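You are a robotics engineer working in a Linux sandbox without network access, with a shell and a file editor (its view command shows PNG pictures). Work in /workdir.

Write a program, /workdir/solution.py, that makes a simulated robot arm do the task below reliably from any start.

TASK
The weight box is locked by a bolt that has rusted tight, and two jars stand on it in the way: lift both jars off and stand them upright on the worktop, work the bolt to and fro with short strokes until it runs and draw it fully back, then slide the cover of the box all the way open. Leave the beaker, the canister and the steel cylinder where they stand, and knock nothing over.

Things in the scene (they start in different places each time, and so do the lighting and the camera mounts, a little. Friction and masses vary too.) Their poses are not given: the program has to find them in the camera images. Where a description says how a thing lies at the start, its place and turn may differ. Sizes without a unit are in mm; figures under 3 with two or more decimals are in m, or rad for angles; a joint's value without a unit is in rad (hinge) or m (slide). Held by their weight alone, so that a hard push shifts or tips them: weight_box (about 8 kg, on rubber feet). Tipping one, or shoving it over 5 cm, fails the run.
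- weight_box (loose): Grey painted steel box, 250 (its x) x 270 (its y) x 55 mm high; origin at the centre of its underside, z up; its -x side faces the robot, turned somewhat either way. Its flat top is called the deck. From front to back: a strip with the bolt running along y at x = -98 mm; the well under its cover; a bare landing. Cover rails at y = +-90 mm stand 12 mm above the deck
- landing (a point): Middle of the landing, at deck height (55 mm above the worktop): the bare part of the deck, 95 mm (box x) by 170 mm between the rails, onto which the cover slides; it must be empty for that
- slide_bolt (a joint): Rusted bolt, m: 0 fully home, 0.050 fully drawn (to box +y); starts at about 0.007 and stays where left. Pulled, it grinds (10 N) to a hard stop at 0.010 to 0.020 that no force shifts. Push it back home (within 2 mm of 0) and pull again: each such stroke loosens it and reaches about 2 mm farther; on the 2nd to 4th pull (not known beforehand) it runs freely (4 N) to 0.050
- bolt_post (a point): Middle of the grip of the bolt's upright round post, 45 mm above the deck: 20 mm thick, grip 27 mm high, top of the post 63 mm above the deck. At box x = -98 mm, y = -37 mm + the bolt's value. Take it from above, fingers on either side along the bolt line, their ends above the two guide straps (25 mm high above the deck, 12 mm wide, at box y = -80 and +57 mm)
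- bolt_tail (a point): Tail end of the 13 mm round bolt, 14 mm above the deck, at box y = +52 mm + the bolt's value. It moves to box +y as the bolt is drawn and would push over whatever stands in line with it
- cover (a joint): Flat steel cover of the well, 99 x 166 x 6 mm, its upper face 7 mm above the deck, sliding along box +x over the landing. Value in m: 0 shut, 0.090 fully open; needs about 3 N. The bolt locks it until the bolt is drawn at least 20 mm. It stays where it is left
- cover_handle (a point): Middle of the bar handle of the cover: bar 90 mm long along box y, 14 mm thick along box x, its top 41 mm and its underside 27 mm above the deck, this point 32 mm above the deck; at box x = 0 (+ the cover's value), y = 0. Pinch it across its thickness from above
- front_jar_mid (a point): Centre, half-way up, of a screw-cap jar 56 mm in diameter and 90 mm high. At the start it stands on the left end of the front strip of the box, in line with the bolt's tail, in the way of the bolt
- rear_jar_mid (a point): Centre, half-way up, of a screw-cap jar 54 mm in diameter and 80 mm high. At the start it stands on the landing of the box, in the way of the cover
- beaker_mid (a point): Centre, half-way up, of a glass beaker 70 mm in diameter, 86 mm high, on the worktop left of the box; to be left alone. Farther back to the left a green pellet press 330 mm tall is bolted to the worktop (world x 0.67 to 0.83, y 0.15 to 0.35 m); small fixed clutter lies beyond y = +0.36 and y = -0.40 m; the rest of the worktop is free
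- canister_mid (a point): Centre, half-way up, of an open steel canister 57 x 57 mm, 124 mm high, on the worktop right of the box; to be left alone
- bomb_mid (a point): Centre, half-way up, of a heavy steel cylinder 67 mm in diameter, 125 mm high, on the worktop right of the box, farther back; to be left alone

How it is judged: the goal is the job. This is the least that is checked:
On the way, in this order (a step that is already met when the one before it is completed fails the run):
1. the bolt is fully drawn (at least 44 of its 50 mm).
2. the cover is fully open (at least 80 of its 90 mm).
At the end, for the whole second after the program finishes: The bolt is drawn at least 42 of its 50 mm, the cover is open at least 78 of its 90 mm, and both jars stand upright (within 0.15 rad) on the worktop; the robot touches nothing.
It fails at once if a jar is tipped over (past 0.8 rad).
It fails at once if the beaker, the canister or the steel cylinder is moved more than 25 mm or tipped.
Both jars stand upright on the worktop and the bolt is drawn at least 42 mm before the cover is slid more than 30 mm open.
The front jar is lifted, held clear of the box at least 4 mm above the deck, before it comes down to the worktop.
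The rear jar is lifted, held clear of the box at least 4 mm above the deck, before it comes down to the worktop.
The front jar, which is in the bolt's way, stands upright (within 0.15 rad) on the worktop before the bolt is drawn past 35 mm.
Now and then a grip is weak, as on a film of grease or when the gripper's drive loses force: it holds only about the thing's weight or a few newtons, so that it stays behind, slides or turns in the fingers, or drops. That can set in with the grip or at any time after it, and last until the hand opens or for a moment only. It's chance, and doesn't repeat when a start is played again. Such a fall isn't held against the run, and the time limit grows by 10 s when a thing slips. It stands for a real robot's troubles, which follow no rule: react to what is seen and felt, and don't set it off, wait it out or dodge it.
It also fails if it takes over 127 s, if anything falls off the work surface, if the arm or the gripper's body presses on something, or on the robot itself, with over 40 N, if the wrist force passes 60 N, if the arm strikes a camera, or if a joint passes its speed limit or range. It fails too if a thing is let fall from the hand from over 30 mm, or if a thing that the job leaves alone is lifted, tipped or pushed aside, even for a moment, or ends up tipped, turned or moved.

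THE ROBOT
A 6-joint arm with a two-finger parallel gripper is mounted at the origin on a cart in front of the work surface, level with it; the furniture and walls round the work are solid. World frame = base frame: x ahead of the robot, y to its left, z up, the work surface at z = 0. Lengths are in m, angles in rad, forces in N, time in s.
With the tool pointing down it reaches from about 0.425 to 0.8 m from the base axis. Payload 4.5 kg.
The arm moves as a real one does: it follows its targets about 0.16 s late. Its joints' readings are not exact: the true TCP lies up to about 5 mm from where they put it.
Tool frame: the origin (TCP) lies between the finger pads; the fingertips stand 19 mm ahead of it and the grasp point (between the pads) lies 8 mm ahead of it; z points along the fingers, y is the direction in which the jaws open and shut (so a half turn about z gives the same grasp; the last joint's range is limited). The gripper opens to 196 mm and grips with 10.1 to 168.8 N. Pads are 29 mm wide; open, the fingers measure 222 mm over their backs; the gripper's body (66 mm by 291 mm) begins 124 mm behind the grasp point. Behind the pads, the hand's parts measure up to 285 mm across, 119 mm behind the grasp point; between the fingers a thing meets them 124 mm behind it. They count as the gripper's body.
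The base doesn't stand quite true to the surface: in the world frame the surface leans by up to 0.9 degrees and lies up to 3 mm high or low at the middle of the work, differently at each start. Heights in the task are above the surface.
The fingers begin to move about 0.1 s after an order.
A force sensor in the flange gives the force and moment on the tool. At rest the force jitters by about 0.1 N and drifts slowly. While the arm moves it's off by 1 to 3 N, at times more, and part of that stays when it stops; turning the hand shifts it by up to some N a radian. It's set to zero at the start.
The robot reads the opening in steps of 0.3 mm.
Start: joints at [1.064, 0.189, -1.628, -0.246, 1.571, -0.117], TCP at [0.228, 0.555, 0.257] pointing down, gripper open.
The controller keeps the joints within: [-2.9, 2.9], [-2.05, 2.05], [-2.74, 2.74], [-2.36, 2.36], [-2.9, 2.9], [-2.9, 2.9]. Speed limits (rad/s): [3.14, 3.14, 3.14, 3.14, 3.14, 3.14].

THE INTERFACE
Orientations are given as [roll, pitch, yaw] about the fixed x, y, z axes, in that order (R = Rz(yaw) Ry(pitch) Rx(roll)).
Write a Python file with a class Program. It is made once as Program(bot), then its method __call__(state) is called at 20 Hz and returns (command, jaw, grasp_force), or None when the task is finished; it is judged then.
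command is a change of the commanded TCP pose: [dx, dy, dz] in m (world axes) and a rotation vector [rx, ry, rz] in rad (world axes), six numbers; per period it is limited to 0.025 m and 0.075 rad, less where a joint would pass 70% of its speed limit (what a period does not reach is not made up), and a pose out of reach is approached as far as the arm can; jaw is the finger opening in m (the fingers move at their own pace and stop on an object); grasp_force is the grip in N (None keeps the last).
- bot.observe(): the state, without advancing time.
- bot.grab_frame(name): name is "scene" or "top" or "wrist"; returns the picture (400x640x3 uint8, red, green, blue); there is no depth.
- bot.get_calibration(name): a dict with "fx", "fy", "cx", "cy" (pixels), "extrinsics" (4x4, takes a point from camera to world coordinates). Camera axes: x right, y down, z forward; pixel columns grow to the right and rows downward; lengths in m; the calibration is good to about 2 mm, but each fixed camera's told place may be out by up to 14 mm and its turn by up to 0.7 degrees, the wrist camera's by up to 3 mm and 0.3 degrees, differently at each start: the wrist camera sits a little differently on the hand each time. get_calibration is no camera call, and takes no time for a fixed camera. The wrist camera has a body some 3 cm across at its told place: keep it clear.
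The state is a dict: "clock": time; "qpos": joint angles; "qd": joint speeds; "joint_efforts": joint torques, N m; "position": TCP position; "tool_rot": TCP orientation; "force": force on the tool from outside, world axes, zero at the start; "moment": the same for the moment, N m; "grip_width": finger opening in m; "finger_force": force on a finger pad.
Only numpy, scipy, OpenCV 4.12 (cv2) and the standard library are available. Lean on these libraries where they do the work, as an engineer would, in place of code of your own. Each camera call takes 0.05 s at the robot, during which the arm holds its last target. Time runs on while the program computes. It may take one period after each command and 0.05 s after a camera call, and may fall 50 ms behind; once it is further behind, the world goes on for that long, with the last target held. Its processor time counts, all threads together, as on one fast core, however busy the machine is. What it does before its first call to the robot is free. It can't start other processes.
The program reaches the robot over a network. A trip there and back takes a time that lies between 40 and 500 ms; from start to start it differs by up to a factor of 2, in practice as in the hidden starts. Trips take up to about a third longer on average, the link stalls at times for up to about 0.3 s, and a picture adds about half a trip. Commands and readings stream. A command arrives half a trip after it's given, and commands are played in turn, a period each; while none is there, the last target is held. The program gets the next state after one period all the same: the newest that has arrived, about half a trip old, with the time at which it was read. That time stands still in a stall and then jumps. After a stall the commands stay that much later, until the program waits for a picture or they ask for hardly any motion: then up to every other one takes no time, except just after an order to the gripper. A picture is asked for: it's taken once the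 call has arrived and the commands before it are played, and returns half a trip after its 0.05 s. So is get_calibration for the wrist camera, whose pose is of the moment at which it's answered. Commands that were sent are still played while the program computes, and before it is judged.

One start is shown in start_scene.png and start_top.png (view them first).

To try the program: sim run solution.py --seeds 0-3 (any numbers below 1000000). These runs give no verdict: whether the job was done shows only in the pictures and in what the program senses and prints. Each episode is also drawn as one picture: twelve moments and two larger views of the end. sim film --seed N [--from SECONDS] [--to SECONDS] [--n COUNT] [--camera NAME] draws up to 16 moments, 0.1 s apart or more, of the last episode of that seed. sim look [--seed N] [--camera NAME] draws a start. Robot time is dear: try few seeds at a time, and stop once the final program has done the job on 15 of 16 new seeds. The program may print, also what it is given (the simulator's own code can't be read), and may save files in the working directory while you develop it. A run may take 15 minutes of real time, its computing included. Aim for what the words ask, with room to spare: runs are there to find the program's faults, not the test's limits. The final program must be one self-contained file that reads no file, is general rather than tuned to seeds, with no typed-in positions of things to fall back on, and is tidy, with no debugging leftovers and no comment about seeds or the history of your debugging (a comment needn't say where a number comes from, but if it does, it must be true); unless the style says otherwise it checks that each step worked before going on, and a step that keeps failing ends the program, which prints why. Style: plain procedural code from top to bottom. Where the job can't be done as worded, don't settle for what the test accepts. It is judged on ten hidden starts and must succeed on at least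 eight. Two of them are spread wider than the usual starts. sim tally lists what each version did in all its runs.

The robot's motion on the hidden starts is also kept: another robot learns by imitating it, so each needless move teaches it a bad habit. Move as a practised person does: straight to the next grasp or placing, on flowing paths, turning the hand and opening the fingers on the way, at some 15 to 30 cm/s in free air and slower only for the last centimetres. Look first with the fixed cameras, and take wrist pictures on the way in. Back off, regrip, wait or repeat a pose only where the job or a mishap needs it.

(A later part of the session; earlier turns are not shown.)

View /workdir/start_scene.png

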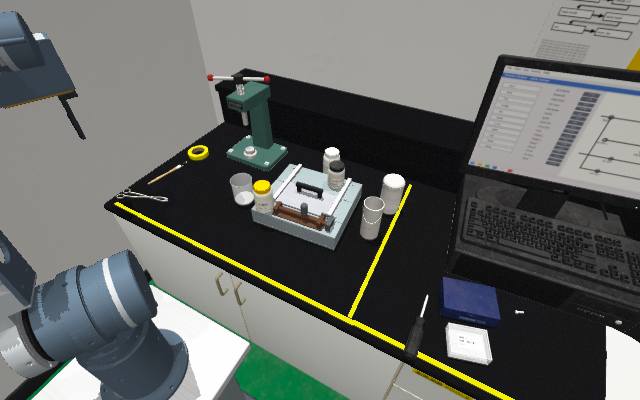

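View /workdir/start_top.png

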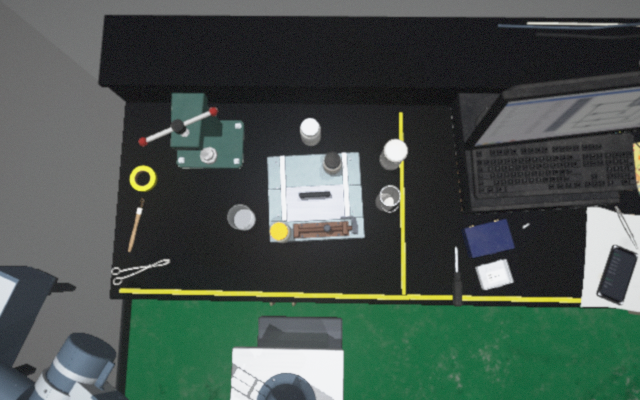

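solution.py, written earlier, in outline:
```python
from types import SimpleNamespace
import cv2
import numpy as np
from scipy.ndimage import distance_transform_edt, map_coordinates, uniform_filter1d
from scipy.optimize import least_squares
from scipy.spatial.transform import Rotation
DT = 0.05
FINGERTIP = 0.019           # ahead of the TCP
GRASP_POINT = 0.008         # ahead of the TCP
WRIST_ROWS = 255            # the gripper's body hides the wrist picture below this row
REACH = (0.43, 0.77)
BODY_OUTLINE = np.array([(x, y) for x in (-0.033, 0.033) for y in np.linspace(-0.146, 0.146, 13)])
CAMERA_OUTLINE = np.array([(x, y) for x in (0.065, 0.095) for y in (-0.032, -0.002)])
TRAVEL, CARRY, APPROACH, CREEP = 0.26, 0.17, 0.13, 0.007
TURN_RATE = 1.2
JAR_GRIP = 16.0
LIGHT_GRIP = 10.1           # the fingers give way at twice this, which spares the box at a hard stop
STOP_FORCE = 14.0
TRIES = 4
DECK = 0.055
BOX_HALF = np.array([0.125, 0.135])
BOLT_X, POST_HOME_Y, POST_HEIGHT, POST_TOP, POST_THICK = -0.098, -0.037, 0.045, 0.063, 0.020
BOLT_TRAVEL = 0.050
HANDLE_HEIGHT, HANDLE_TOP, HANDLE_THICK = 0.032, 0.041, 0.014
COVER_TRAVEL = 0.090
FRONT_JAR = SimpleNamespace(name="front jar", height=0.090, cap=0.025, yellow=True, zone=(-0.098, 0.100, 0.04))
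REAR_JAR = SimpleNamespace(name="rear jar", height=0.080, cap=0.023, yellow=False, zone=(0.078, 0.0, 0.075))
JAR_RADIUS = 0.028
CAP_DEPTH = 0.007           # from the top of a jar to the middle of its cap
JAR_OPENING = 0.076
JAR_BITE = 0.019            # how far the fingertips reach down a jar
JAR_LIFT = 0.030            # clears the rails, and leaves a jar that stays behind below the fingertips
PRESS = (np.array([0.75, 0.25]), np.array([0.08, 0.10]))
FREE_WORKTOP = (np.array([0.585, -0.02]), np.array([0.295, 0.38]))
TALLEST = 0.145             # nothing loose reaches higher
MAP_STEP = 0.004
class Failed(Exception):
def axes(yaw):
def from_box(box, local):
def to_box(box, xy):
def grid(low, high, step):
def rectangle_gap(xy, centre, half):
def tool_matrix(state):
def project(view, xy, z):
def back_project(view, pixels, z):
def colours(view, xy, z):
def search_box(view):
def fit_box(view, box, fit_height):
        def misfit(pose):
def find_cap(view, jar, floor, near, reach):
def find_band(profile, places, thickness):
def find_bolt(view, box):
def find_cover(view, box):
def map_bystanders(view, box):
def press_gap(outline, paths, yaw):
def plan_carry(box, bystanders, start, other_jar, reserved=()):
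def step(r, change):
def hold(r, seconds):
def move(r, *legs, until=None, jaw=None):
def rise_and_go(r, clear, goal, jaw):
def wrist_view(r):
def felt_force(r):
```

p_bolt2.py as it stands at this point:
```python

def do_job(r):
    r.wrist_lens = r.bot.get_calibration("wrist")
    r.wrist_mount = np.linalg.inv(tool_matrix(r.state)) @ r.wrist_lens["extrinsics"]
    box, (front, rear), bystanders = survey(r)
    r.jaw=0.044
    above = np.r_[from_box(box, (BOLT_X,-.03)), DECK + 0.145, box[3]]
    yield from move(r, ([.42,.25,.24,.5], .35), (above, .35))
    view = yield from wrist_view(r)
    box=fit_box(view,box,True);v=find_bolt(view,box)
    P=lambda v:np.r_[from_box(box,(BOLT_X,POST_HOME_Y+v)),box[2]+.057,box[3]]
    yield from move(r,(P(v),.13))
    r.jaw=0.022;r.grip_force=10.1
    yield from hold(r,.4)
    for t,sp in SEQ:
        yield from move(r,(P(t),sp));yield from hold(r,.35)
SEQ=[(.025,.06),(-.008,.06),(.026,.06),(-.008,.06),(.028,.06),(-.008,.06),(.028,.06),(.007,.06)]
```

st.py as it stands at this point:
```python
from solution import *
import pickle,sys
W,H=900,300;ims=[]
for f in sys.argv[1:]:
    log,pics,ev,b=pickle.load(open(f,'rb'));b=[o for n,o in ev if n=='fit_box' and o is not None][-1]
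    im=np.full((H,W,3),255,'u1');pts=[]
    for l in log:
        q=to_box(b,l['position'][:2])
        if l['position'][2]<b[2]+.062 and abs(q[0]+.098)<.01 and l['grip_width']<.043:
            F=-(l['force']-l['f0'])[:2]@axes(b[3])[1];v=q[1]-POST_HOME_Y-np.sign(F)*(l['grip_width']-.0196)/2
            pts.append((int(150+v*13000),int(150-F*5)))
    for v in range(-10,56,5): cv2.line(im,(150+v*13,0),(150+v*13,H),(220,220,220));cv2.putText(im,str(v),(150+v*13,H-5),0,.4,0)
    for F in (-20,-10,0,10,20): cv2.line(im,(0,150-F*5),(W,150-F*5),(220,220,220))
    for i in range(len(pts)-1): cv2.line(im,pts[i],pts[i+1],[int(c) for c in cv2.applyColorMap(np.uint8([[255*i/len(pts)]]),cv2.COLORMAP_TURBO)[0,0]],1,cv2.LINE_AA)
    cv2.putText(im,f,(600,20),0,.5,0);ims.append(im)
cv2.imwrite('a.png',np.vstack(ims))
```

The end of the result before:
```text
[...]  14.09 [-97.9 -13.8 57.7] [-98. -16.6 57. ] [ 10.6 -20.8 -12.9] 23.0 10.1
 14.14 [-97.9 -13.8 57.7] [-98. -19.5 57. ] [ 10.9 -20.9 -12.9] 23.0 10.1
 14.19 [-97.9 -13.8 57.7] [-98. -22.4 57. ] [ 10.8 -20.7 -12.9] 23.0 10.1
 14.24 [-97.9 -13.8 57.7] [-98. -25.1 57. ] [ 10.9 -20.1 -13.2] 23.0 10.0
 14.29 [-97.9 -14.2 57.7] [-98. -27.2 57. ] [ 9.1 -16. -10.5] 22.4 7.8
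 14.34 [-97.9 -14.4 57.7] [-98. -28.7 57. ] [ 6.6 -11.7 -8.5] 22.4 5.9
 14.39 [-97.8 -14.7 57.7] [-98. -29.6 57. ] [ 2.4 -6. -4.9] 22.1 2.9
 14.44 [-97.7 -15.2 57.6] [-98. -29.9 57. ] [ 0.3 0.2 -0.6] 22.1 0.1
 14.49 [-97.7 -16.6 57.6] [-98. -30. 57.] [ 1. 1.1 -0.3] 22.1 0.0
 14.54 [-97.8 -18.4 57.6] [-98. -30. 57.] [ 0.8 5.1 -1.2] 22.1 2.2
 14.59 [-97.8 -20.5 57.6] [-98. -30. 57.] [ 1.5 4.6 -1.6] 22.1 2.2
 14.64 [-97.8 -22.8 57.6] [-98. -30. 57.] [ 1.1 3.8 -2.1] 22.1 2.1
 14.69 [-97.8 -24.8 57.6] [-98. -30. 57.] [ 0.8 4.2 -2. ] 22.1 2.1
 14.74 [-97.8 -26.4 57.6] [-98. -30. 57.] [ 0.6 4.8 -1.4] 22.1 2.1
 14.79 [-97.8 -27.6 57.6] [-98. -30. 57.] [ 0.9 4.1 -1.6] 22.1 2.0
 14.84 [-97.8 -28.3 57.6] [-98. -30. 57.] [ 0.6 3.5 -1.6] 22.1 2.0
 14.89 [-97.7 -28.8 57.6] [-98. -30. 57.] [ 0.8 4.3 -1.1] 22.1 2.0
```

```bash
cd /workdir; python3 - <<'E'
s=open('p_bolt2.py').read()
s=s[:s.index("    for t,sp in SEQ")]+'''    for t,g,w in SEQ:
        r.grip_force=g
        yield from move(r,(P(t),.06));yield from hold(r,w)
SEQ=[(.026,10.1,.3),(-.008,10.1,.3),(.026,10.1,.3),(-.012,20,1.5),(.032,20,1.0),(-.008,10.1,1.0),(.034,20,.5),(-.012,20,1.),(.007,10.1,.3)]
'''
open('p_bolt2.py','w').write(s)
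E
cat >> st.py <<'E'
ims=[]
for f in sys.argv[1:]:
    log,pics,ev,b=pickle.load(open(f,'rb'));b=[o for n,o in ev if n=='fit_box' and o is not None][-1]
    im=np.full((H,W,3),255,'u1');A=[];B=[];t0=None
    for l in log:
        q=to_box(b,l['position'][:2])
        if l['position'][2]<b[2]+.062 and abs(q[0]+.098)<.01 and l['grip_width']<.043:
            t0=t0 or l['clock'];x=int((l['clock']-t0)*45)
            F=-(l['force']-l['f0'])[:2]@axes(b[3])[1];v=q[1]-POST_HOME_Y-np.sign(F)*(l['grip_width']-.0196)/2
            A.append((x,int(180-F*3)));B.append((x,int(180-v*3000)))
    for F in range(-40,60,10): cv2.line(im,(0,180-F*3),(W,180-F*3),(220,220,220) if F else (0,0,0))
    cv2.polylines(im,[np.array(A)],False,(0,0,255));cv2.polylines(im,[np.array(B)],False,(255,0,0));ims.append(im)
cv2.imwrite('a.png',np.hstack([cv2.imread('a.png'),np.vstack(ims)]))
E
sed -i 's/int(150-F\*5)/int(150-F*3)/; s/for F in (-20,-10,0,10,20): cv2.line(im,(0,150-F\*5),(W,150-F\*5)/for F in range(-40,50,10): cv2.line(im,(0,150-F*3),(W,150-F*3)/' st.py
(cat solution.py p_bolt2.py; echo TOUCH=0; cat dbg_tail.py) > dbg.py; sim run dbg.py --seeds 0,2 | grep -v 'fit_box\|find_' | tee o.txt; python3 st.py $(grep -o 'data/r.*pkl' o.txt)
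```

View /workdir/a.png

```text
seed 0: ran (22.1 s, 0.09 s of it while the program computed)
  peaks (forces smoothed over 0.04 s; joint_speed as a share of its limit): {'wrist_N': 44.69, 'joint_speed': 0.26}
  printed:
    data/r20494192.pkl
seed 2: ran (21.61 s, 0.09 s of it while the program computed)
  peaks (forces smoothed over 0.04 s; joint_speed as a share of its limit): {'wrist_N': 45.92, 'joint_speed': 0.23}
  printed:
    data/r20490323.pkl
seed 0 drawn, picture: /workdir/pics/film_22_0.png
seed 2 drawn, picture: /workdir/pics/film_22_2.png
2 run
```

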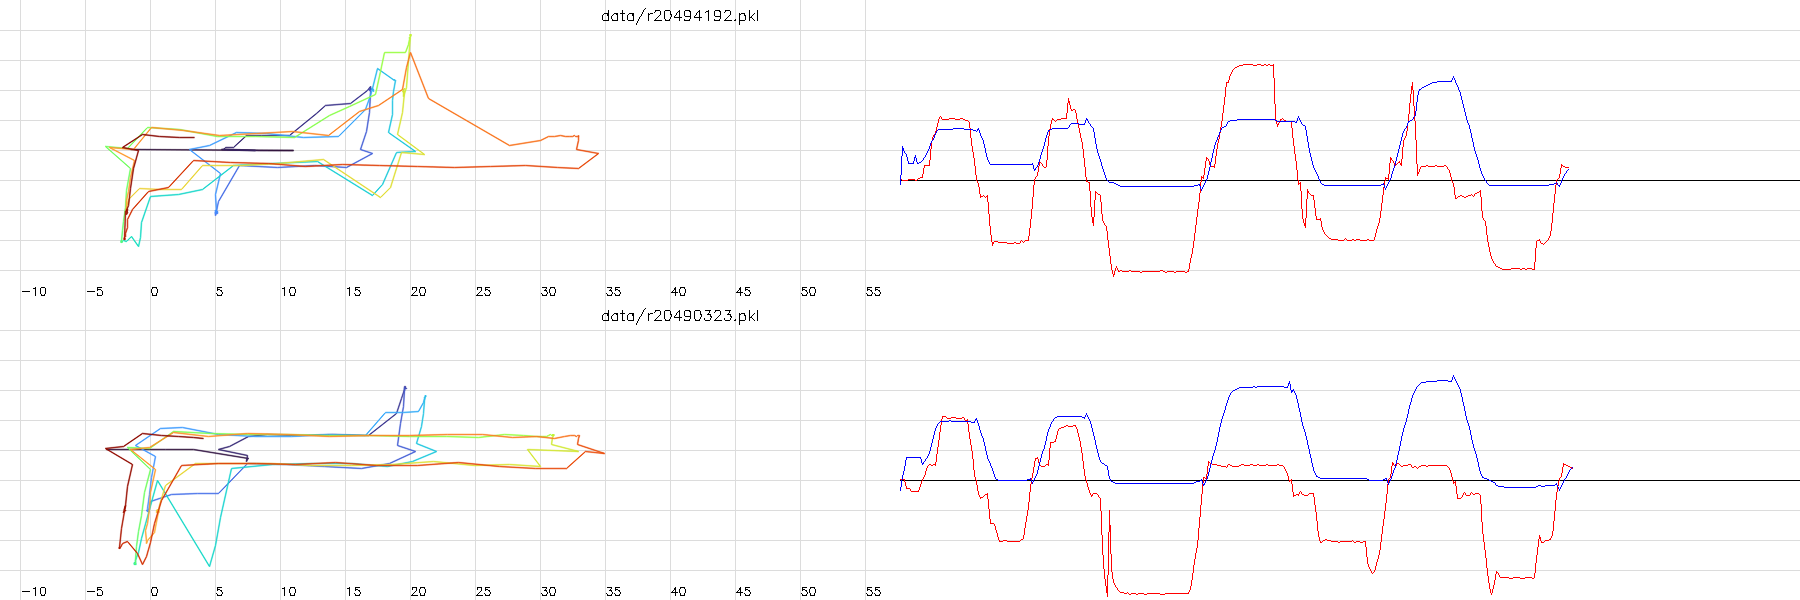

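```bash
cd /workdir; cat > lg2.py <<'E'
from solution import *
import pickle,sys
log,pics,ev,b=pickle.load(open(sys.argv[1],'rb'));b=[o for n,o in ev if n=='fit_box' and o is not None][-1]
M=Rotation.from_euler('z',b[3]).as_matrix();o=b[:3];t0,t1=map(float,sys.argv[2:4])
last=None
for l in log:
    p=(l['position']-o)@M*1e3;F=(l['force']-l['f0'])@M;w=l['grip_width']*1e3;v=p[1]+37+np.sign(F[1])*(w-19.6)/2
    if t0<=l['clock']<=t1 and (last is None or abs(v-last[0])>.25 or abs(F[1]-last[1])>1.5):
        last=(v,F[1]);print('%.2f v%5.1f c%5.1f F %4.0f %5.1f %4.0f w%.1f ff%.1f'%(l['clock'],v,((l['cmd'][:3]-o)@M)[1]*1e3+37,F[0],-F[1],F[2],w,l['finger_force']))
E
python3 lg2.py data/r20494192.pkl 5.2 19 > 1.txt; python3 lg2.py data/r20490323.pkl 5 13 >2.txt; pr -m -t -w 130 1.txt 2.txt
```

```text
5.23 v -5.2 c  6.5 F	0   0.4	   0 w43.9 ff0.0		 5.03 v	 3.3 c	5.9 F	 0   0.3    0 w24.6 ff0.0
5.28 v -4.9 c  6.6 F	0   0.2	  -0 w43.2 ff0.0		 5.08 v	 7.6 c	6.8 F	-0  -3.0    1 w23.0 ff1.5
5.33 v -1.5 c  6.9 F	0   0.1	   0 w36.4 ff0.0		 5.42 v	 5.3 c 23.3 F	 0   0.3    0 w22.1 ff0.1
5.38 v 11.1 c  7.7 F	0  -0.2	   1 w28.0 ff0.0		 5.47 v	 6.1 c 24.7 F	 0   1.2    0 w22.1 ff0.0
5.43 v	9.1 c  9.1 F	0  -0.2	   0 w23.9 ff0.0		 5.53 v	 7.6 c 25.6 F	-0   4.4    2 w22.1 ff1.9
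5.48 v	8.4 c 11.1 F	0  -0.0	   1 w22.7 ff0.0		 5.58 v	 9.0 c 25.9 F	-0   5.2    1 w22.1 ff2.3
5.53 v	5.5 c 13.5 F	0   0.1	   0 w22.4 ff0.0		 5.62 v 11.4 c 26.0 F	-1   4.9    2 w22.1 ff2.2
5.68 v	8.1 c 21.4 F	0  -0.1	   1 w22.1 ff0.0		 5.67 v 14.1 c 26.0 F	-0   5.1    1 w22.1 ff2.2
5.73 v	5.6 c 23.4 F	0   0.0	   1 w22.1 ff0.0		 5.72 v 16.8 c 26.0 F	-0   5.0    2 w22.1 ff2.2
5.83 v	6.5 c 25.6 F	0   0.7	   0 w22.1 ff0.0		 5.78 v 19.0 c 26.0 F	-1  12.2    1 w22.1 ff6.6
5.88 v	7.4 c 25.9 F	2   5.0	   2 w22.1 ff2.0		 5.83 v 19.4 c 26.0 F	 5  17.3   -6 w22.1 ff8.6
5.93 v	8.6 c 26.0 F	1   4.9	   2 w22.1 ff2.2		 5.88 v 19.6 c 26.0 F	 8  21.1  -10 w22.1 ff10.2
5.98 v 10.7 c 26.0 F	0   4.8	   2 w22.1 ff2.2		 6.47 v 19.5 c	4.8 F	 9  14.5   -9 w22.7 ff7.4
6.03 v 12.8 c 26.0 F   -1  12.0	   3 w22.1 ff6.8		 6.53 v 19.3 c	1.9 F	 5   8.7   -6 w22.4 ff4.2
6.08 v 13.5 c 26.0 F   -3  14.8	   3 w22.1 ff7.2		 6.58 v 19.1 c -0.8 F	 0   1.4   -2 w22.1 ff0.7
6.13 v 15.4 c 26.0 F   -3  15.5	   4 w22.1 ff7.5		 6.62 v 20.5 c -3.3 F	-1  -0.5   -0 w22.1 ff0.0
6.18 v 16.7 c 26.0 F   -5  20.0	   6 w22.4 ff10.0		 6.67 v 18.4 c -5.4 F	-1  -4.3   -1 w22.1 ff2.1
6.23 v 17.0 c 26.0 F   -5  21.0	   6 w23.3 ff10.1		 6.72 v 16.3 c -6.8 F	-1  -6.2    1 w22.1 ff2.3
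6.88 v 17.0 c -0.8 F  -12  19.1	  13 w24.9 ff9.9		 6.78 v 13.5 c -7.6 F	-2  -5.4    0 w22.1 ff2.2
6.93 v 16.9 c -3.3 F   -9  12.5	  10 w23.0 ff6.4		 6.83 v 10.5 c -7.9 F	-2  -5.0    1 w22.1 ff2.3
6.98 v 16.6 c -5.4 F   -5   6.1	   5 w22.4 ff3.2		 6.88 v	 7.5 c -8.0 F	-2  -4.5    2 w22.1 ff2.2
7.03 v 16.2 c -6.8 F	0   0.2	   0 w22.1 ff0.2		 6.92 v	 5.3 c -8.0 F	-5 -14.6    5 w22.1 ff6.8
7.08 v 17.1 c -7.6 F	0  -1.2	   0 w22.1 ff0.0		 6.97 v	 3.6 c -8.0 F	-7 -14.6    7 w22.1 ff7.4
7.13 v 15.1 c -7.9 F	1  -5.7	  -1 w22.1 ff2.3		 7.03 v	 1.6 c -8.0 F	-6 -14.8    6 w22.1 ff7.2
7.18 v 12.7 c -8.0 F	2  -5.3	  -3 w22.1 ff2.2		 7.08 v	 0.0 c -8.0 F	-7 -17.1    7 w22.1 ff9.5
7.23 v	9.8 c -8.0 F	2  -5.8	  -5 w22.1 ff2.2		 7.12 v -0.1 c -8.0 F  -10 -20.6   11 w22.4 ff10.2
7.28 v	6.9 c -8.0 F	2  -5.1	  -5 w22.1 ff2.2		 7.72 v -0.0 c 13.3 F  -11 -14.9   10 w23.0 ff7.6
7.33 v	5.3 c -8.0 F	6 -17.2	 -10 w22.1 ff8.4		 7.78 v	 0.1 c 16.1 F	-5  -9.3    6 w22.4 ff4.6
7.38 v	5.0 c -8.0 F	9 -21.7	 -13 w22.7 ff10.3		 7.83 v	 0.5 c 18.8 F	-2  -2.0    2 w22.1 ff1.3
8.13 v	5.0 c 18.8 F   14 -20.1	 -16 w31.1 ff10.1		 7.88 v -1.1 c 21.3 F	-1   1.6   -0 w22.1 ff0.0
8.23 v	5.1 c 23.4 F	9 -14.8	 -11 w24.3 ff7.1		 7.92 v	 0.8 c 23.4 F	 1   7.3   -1 w22.1 ff3.3
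8.28 v	5.4 c 24.8 F	5  -7.9	  -7 w23.0 ff4.0		 7.97 v	 2.5 c 24.8 F	 3   7.6   -4 w22.1 ff3.2
8.33 v	3.0 c 25.6 F	1   0.3	  -1 w22.4 ff0.6		 8.03 v	 5.3 c 25.6 F	 2   5.2   -3 w22.1 ff2.4
8.38 v	4.5 c 25.9 F   -0   1.5	   1 w22.1 ff0.0		 8.07 v	 8.1 c 25.9 F	 1   4.4   -1 w22.1 ff2.2
8.43 v	6.6 c 26.0 F   -1   5.8	   1 w22.1 ff2.2		 8.12 v 10.9 c 26.0 F	 2   4.6   -1 w22.1 ff2.2
8.48 v	8.9 c 26.0 F   -2   5.7	   2 w22.1 ff2.3		 8.18 v 13.7 c 26.0 F	 1   5.3   -2 w22.1 ff2.2
8.53 v 11.8 c 26.0 F   -3   4.3	   3 w22.1 ff2.2		 8.22 v 16.6 c 26.0 F	 0   4.8   -1 w22.1 ff2.2
8.58 v 14.5 c 26.0 F   -3   4.3	   3 w22.1 ff2.2		 8.28 v 18.2 c 26.0 F	 3  12.6   -5 w22.1 ff5.9
8.63 v 16.6 c 26.0 F   -5  13.6	   6 w22.1 ff7.0		 8.32 v 19.5 c 26.0 F	 4  12.4   -6 w22.1 ff6.2
8.68 v 16.9 c 26.0 F   -7  18.1	   7 w22.1 ff8.9		 8.38 v 20.7 c 26.0 F	 4  12.8   -6 w22.1 ff6.8
8.73 v 17.1 c 26.0 F   -8  20.6	   9 w22.4 ff10.1		 8.43 v 21.0 c 26.0 F	 6  15.9   -8 w22.1 ff7.8
9.08 v 17.5 c 15.8 F   -9  27.2	   9 w25.8 ff10.7		 8.53 v 21.1 c 25.6 F	 8  17.5  -10 w22.1 ff8.6
9.13 v 18.8 c 12.8 F   -9  23.1	  10 w23.3 ff11.4		 8.93 v 21.0 c	7.0 F	 6  12.3   -9 w22.1 ff6.0
9.28 v 18.7 c  4.1 F  -10  19.5	  10 w22.4 ff9.7		 8.97 v 20.9 c	4.1 F	 4   7.9   -6 w22.1 ff3.8
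9.33 v 18.7 c  1.2 F  -13  16.6	  11 w22.4 ff8.4		 9.03 v 20.5 c	1.2 F	-0   2.1   -2 w22.1 ff0.9
9.38 v 18.6 c -1.8 F   -8  11.7	   8 w22.1 ff6.0		 9.07 v 22.1 c -1.8 F	-1  -0.7   -1 w22.1 ff0.0
9.43 v 18.4 c -4.6 F   -4   5.8	   5 w22.1 ff3.0		 9.12 v 20.2 c -4.6 F	-0  -4.0   -1 w22.1 ff2.1
9.48 v 20.4 c -7.2 F   -0  -0.4	   0 w22.1 ff0.1		 9.18 v 18.3 c -7.2 F	-1  -5.4    0 w22.1 ff2.3
9.53 v 18.9 c -9.3 F	1  -1.0	  -0 w22.1 ff0.0		 9.22 v 15.5 c -9.3 F	-1  -4.7   -1 w22.1 ff2.2
9.58 v 17.9 c-10.7 F	4 -11.6	  -4 w22.1 ff5.5		 9.28 v 12.5 c-10.7 F	-1  -4.5   -0 w22.1 ff2.2
9.63 v 17.1 c-11.6 F	6 -15.3	  -5 w22.1 ff3.5		 9.32 v	 9.4 c-11.6 F	-1  -4.9    0 w22.1 ff2.3
9.68 v 12.9 c-11.9 F	2  -4.0	  -2 w22.1 ff2.2		 9.38 v	 6.3 c-11.9 F	-2  -6.3    1 w22.1 ff5.3
9.73 v	9.4 c-12.0 F	1  -4.5	  -2 w22.1 ff2.2		 9.43 v	 5.4 c-12.0 F  -10 -22.3   12 w22.1 ff11.1
9.78 v	6.4 c-12.0 F	1  -5.1	  -3 w22.1 ff2.3		 9.47 v	 5.1 c-12.0 F  -17 -31.8   21 w22.4 ff16.1
9.83 v	4.0 c-12.0 F	3 -13.3	  -5 w22.1 ff6.3		 9.53 v	 4.6 c-12.0 F  -23 -38.9   28 w22.4 ff19.4
9.88 v	2.2 c-12.0 F	4 -14.8	  -7 w22.1 ff7.3		 9.57 v	 0.6 c-12.0 F	-1 -10.2    3 w22.4 ff7.3
9.93 v	0.0 c-12.0 F	4 -15.6	  -8 w22.1 ff7.6		 9.62 v -0.7 c-12.0 F	-9 -29.4   12 w22.4 ff15.0
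9.98 v -0.7 c-12.0 F	7 -24.0	 -11 w22.1 ff11.8		 9.68 v -0.9 c-12.0 F  -13 -34.2   17 w22.4 ff17.1
10.03 v -0.8 c-12.0 F	 9 -29.1  -13 w22.4 ff14.2		 9.72 v -1.0 c-12.0 F  -15 -35.7   19 w22.4 ff18.1
10.08 v -0.9 c-12.0 F	10 -32.1  -14 w22.4 ff15.5		 9.82 v -1.1 c-12.0 F  -16 -37.5   21 w22.4 ff18.8
10.13 v -1.4 c-12.0 F	 8 -28.9  -11 w22.4 ff14.2		 11.43 v -1.0 c	 7.1 F	-15 -32.2   20 w22.4 ff16.3
10.18 v -1.8 c-12.0 F	 7 -30.5  -11 w22.4 ff14.9		 11.47 v -0.9 c 10.0 F	-13 -27.2   20 w22.4 ff13.9
10.28 v -2.1 c-12.0 F	 7 -30.5  -10 w22.4 ff14.9		 11.53 v -0.6 c 12.9 F	-11 -21.9   16 w22.4 ff11.1
11.78 v -2.1 c 10.0 F	 8 -27.0  -10 w22.4 ff13.2		 11.57 v -0.4 c 15.9 F	 -7 -14.1   10 w22.1 ff7.3
11.83 v -2.1 c 12.9 F	10 -23.9  -11 w22.4 ff11.9		 11.62 v  0.1 c 18.8 F	 -1  -6.4    4 w22.1 ff3.2
11.88 v -1.9 c 15.9 F	12 -19.3  -13 w22.4 ff9.7		 11.68 v -1.7 c 21.7 F	 -0   0.8   -0 w22.1 ff0.1
11.93 v -1.8 c 18.8 F	10 -13.5  -10 w22.1 ff6.6		 11.72 v -0.0 c 24.6 F	 -0   0.6    0 w22.1 ff0.0
11.98 v -1.5 c 21.7 F	 5  -6.3   -5 w22.1 ff3.0		 11.78 v  1.8 c 27.2 F	  2   6.2   -3 w22.1 ff2.4
12.03 v -3.4 c 24.6 F	 0   1.1   -1 w22.1 ff0.0		 11.82 v  4.6 c 29.3 F	  2   5.5   -2 w22.1 ff2.2
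12.08 v -1.7 c 27.2 F	 0   0.6   -0 w22.1 ff0.0		 11.88 v  7.6 c 30.7 F	  3   5.1   -2 w22.1 ff2.2
12.13 v -0.2 c 29.3 F	-1   7.6    0 w22.1 ff3.2		 11.93 v 10.5 c 31.6 F	  2   5.2   -2 w22.1 ff2.2
12.18 v	 2.3 c 30.7 F	-2   6.7    2 w22.1 ff2.9		 11.97 v 13.6 c 31.9 F	  2   4.8   -1 w22.1 ff2.3
12.23 v	 5.2 c 31.6 F	-2   4.7    3 w22.1 ff2.2		 12.03 v 16.8 c 32.0 F	  1   5.0   -1 w22.1 ff2.2
12.28 v	 8.1 c 31.9 F	-3   4.6    3 w22.1 ff2.2		 12.07 v 19.9 c 32.0 F	  0   4.4   -0 w22.1 ff2.2
12.33 v 11.1 c 32.0 F	-3   4.3    4 w22.1 ff2.2		 12.12 v 22.8 c 32.0 F	 -0   4.6   -0 w22.1 ff2.2
12.38 v 13.8 c 32.0 F	-5  11.5    6 w22.1 ff6.7		 12.18 v 25.3 c 32.0 F	 -1   4.1    0 w22.1 ff2.1
12.43 v 15.4 c 32.0 F	-6  14.5    7 w22.1 ff7.0		 12.22 v 27.3 c 32.0 F	 -1   5.0    1 w22.1 ff2.1
12.48 v 17.3 c 32.0 F	-8  18.6   10 w22.1 ff10.3		 12.28 v 28.7 c 32.0 F	 -2   4.9    2 w22.1 ff2.2
12.53 v 17.7 c 32.0 F  -10  26.3   12 w22.4 ff13.5		 12.32 v 29.7 c 32.0 F	 -2   4.5    2 w22.1 ff2.1
12.58 v 18.1 c 32.0 F  -12  32.6   13 w22.4 ff15.8		 12.38 v 30.2 c 32.0 F	 -2   4.4    2 w22.1 ff2.1
12.63 v 19.6 c 32.0 F  -14  32.6   15 w22.4 ff16.7		 12.43 v 30.5 c 32.0 F	 -2   4.4    2 w22.1 ff2.1
12.68 v 19.9 c 32.0 F  -14  35.1   15 w22.4 ff17.4		 12.53 v 30.8 c 32.0 F	 -2   5.1    3 w22.1 ff2.1
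12.73 v 20.0 c 32.0 F  -15  36.8   16 w22.4 ff18.3		 
12.98 v 20.1 c 32.0 F  -16  38.4   17 w22.4 ff19.1		 
13.68 v 19.7 c 22.0 F	-3  20.9    5 w24.6 ff10.0		 
13.73 v 19.5 c 19.1 F	-4  17.7    5 w31.4 ff9.7		 
13.78 v 19.5 c 16.3 F	-4  20.3    5 w32.3 ff10.1		 
14.08 v 19.4 c -0.8 F	-9  12.6   10 w23.3 ff6.5		 
14.13 v 19.0 c -3.3 F	-4   5.3    4 w22.7 ff2.9		 
14.18 v 21.2 c -5.3 F	-0  -1.4    0 w22.1 ff0.0		 
14.23 v 19.4 c -6.8 F	-0  -0.8    0 w22.1 ff0.0		 
14.28 v 18.5 c -7.6 F	 4 -12.6   -5 w22.1 ff6.0		 
14.33 v 17.7 c -7.9 F	 5 -15.9   -5 w22.1 ff3.6		 
14.38 v 13.4 c -8.0 F	 2  -3.2   -2 w22.1 ff2.2		 
14.43 v	 9.9 c -8.0 F	 1  -4.4   -3 w22.1 ff2.2		 
14.48 v	 7.0 c -8.0 F	 1  -5.2   -2 w22.1 ff2.3		 
14.53 v	 4.0 c -8.0 F	 2  -5.2   -3 w22.1 ff2.2		 
14.58 v	 2.4 c -8.0 F	 5 -13.3   -7 w22.1 ff6.3		 
14.63 v	 0.8 c -8.0 F	 6 -13.1   -8 w22.1 ff6.6		 
14.68 v -0.8 c -8.0 F	 6 -12.8   -8 w22.1 ff6.2		 
14.73 v -1.6 c -8.0 F	 7 -16.4   -9 w22.1 ff8.2		 
14.78 v -1.7 c -8.0 F	 7 -18.1  -10 w22.1 ff8.8		 
14.93 v -1.8 c -8.0 F	 8 -19.7  -11 w22.1 ff9.6		 
15.93 v -1.8 c 13.0 F	 9 -16.7  -10 w22.1 ff8.0		 
15.98 v -1.7 c 15.8 F	11 -13.9  -10 w22.1 ff6.7		 
16.03 v -1.5 c 18.6 F	 8  -9.3   -7 w22.1 ff4.5		 
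16.08 v -1.2 c 21.4 F	 3  -3.5   -3 w22.1 ff1.7		 
16.13 v -3.1 c 24.2 F	 0   0.8   -0 w22.1 ff0.0		 
16.18 v -1.2 c 26.9 F	 0   0.2    0 w22.1 ff1.8		 
16.23 v	 0.1 c 29.4 F	-1   7.5    0 w22.1 ff3.2		 
16.28 v	 2.6 c 31.4 F	-2   6.4    2 w22.1 ff2.5		 
16.33 v	 5.4 c 32.8 F	-2   4.9    3 w22.1 ff2.2		 
16.38 v	 8.2 c 33.6 F	-3   5.6    3 w22.1 ff2.2		 
16.43 v 10.9 c 33.9 F	-3   6.2    4 w22.1 ff2.2		 
16.48 v 13.7 c 34.0 F	-2   4.7    4 w22.1 ff2.2		 
16.53 v 16.1 c 34.0 F	-5  12.8    7 w22.1 ff6.4		 
16.58 v 17.6 c 34.0 F	-6  14.8    7 w22.1 ff7.0		 
16.63 v 19.4 c 34.0 F	-8  20.2   10 w22.1 ff11.0		 
16.68 v 19.7 c 34.0 F  -11  27.4   12 w22.4 ff13.7		 
16.73 v 20.0 c 34.0 F  -13  32.6   14 w22.4 ff16.5		 
16.78 v 21.4 c 34.0 F	-6  17.3    6 w22.4 ff4.3		 
16.83 v 27.7 c 34.0 F	-2   1.5    4 w22.1 ff2.3		 
16.88 v 30.0 c 34.0 F	-1   3.2    4 w22.1 ff2.0		 
16.93 v 30.6 c 34.0 F	-1   4.5    4 w22.1 ff2.1		 
16.98 v 31.1 c 34.0 F	-2   4.5    4 w22.1 ff2.1		 
17.03 v 31.6 c 33.9 F	-2   4.7    5 w22.1 ff2.1		 
17.08 v 32.0 c 33.6 F	-2   4.5    5 w22.1 ff2.1		 
17.13 v 32.3 c 32.8 F	-2   4.4    5 w22.1 ff2.1		 
17.23 v 32.6 c 29.3 F	-2   4.8    5 w22.1 ff2.1		 
17.38 v 32.9 c 21.1 F	-1   4.6    4 w22.1 ff2.1		 
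17.58 v 32.8 c	9.6 F	-0   0.3    0 w22.1 ff0.2		 
17.63 v 34.5 c	6.7 F	-0  -1.2   -1 w22.1 ff0.0		 
17.68 v 33.0 c	3.8 F	-0  -6.0   -0 w22.1 ff2.5		 
17.73 v 31.4 c	0.9 F	 1  -6.0   -2 w22.1 ff2.3		 
17.78 v 28.9 c -1.9 F	 2  -5.0   -2 w22.1 ff2.3		 
17.83 v 26.2 c -4.7 F	 2  -5.6   -3 w22.1 ff2.3		 
17.88 v 23.4 c -7.3 F	 3  -5.7   -4 w22.1 ff2.3		 
17.93 v 20.5 c -9.3 F	 2  -5.5   -4 w22.1 ff2.2		 
17.98 v 17.7 c-10.8 F	 1  -5.2   -4 w22.1 ff2.2		 
18.03 v 14.8 c-11.6 F	 2  -4.8   -4 w22.1 ff2.2		 
18.08 v 12.0 c-11.9 F	 3  -5.5   -4 w22.1 ff2.2		 
18.13 v	 9.1 c-12.0 F	 2  -4.7   -4 w22.1 ff2.2		 
18.18 v	 6.2 c-12.0 F	 2  -4.0   -5 w22.1 ff2.2		 
18.23 v	 3.4 c-12.0 F	 2  -3.6   -4 w22.1 ff2.2		 
18.28 v	 1.4 c-12.0 F	 5 -12.5   -7 w22.1 ff5.8		 
18.33 v -0.1 c-12.0 F	 6 -13.9   -7 w22.1 ff6.8		 
18.38 v -1.3 c-12.0 F	 9 -19.8  -10 w22.1 ff9.6		 
18.43 v -1.7 c-12.0 F	10 -23.2  -12 w22.1 ff11.6		 
18.48 v -1.8 c-12.0 F	12 -25.9  -14 w22.4 ff12.9		 
18.53 v -1.9 c-12.0 F	12 -27.8  -14 w22.4 ff13.7		 
18.68 v -2.0 c-12.0 F	13 -29.5  -15 w22.4 ff14.4
```

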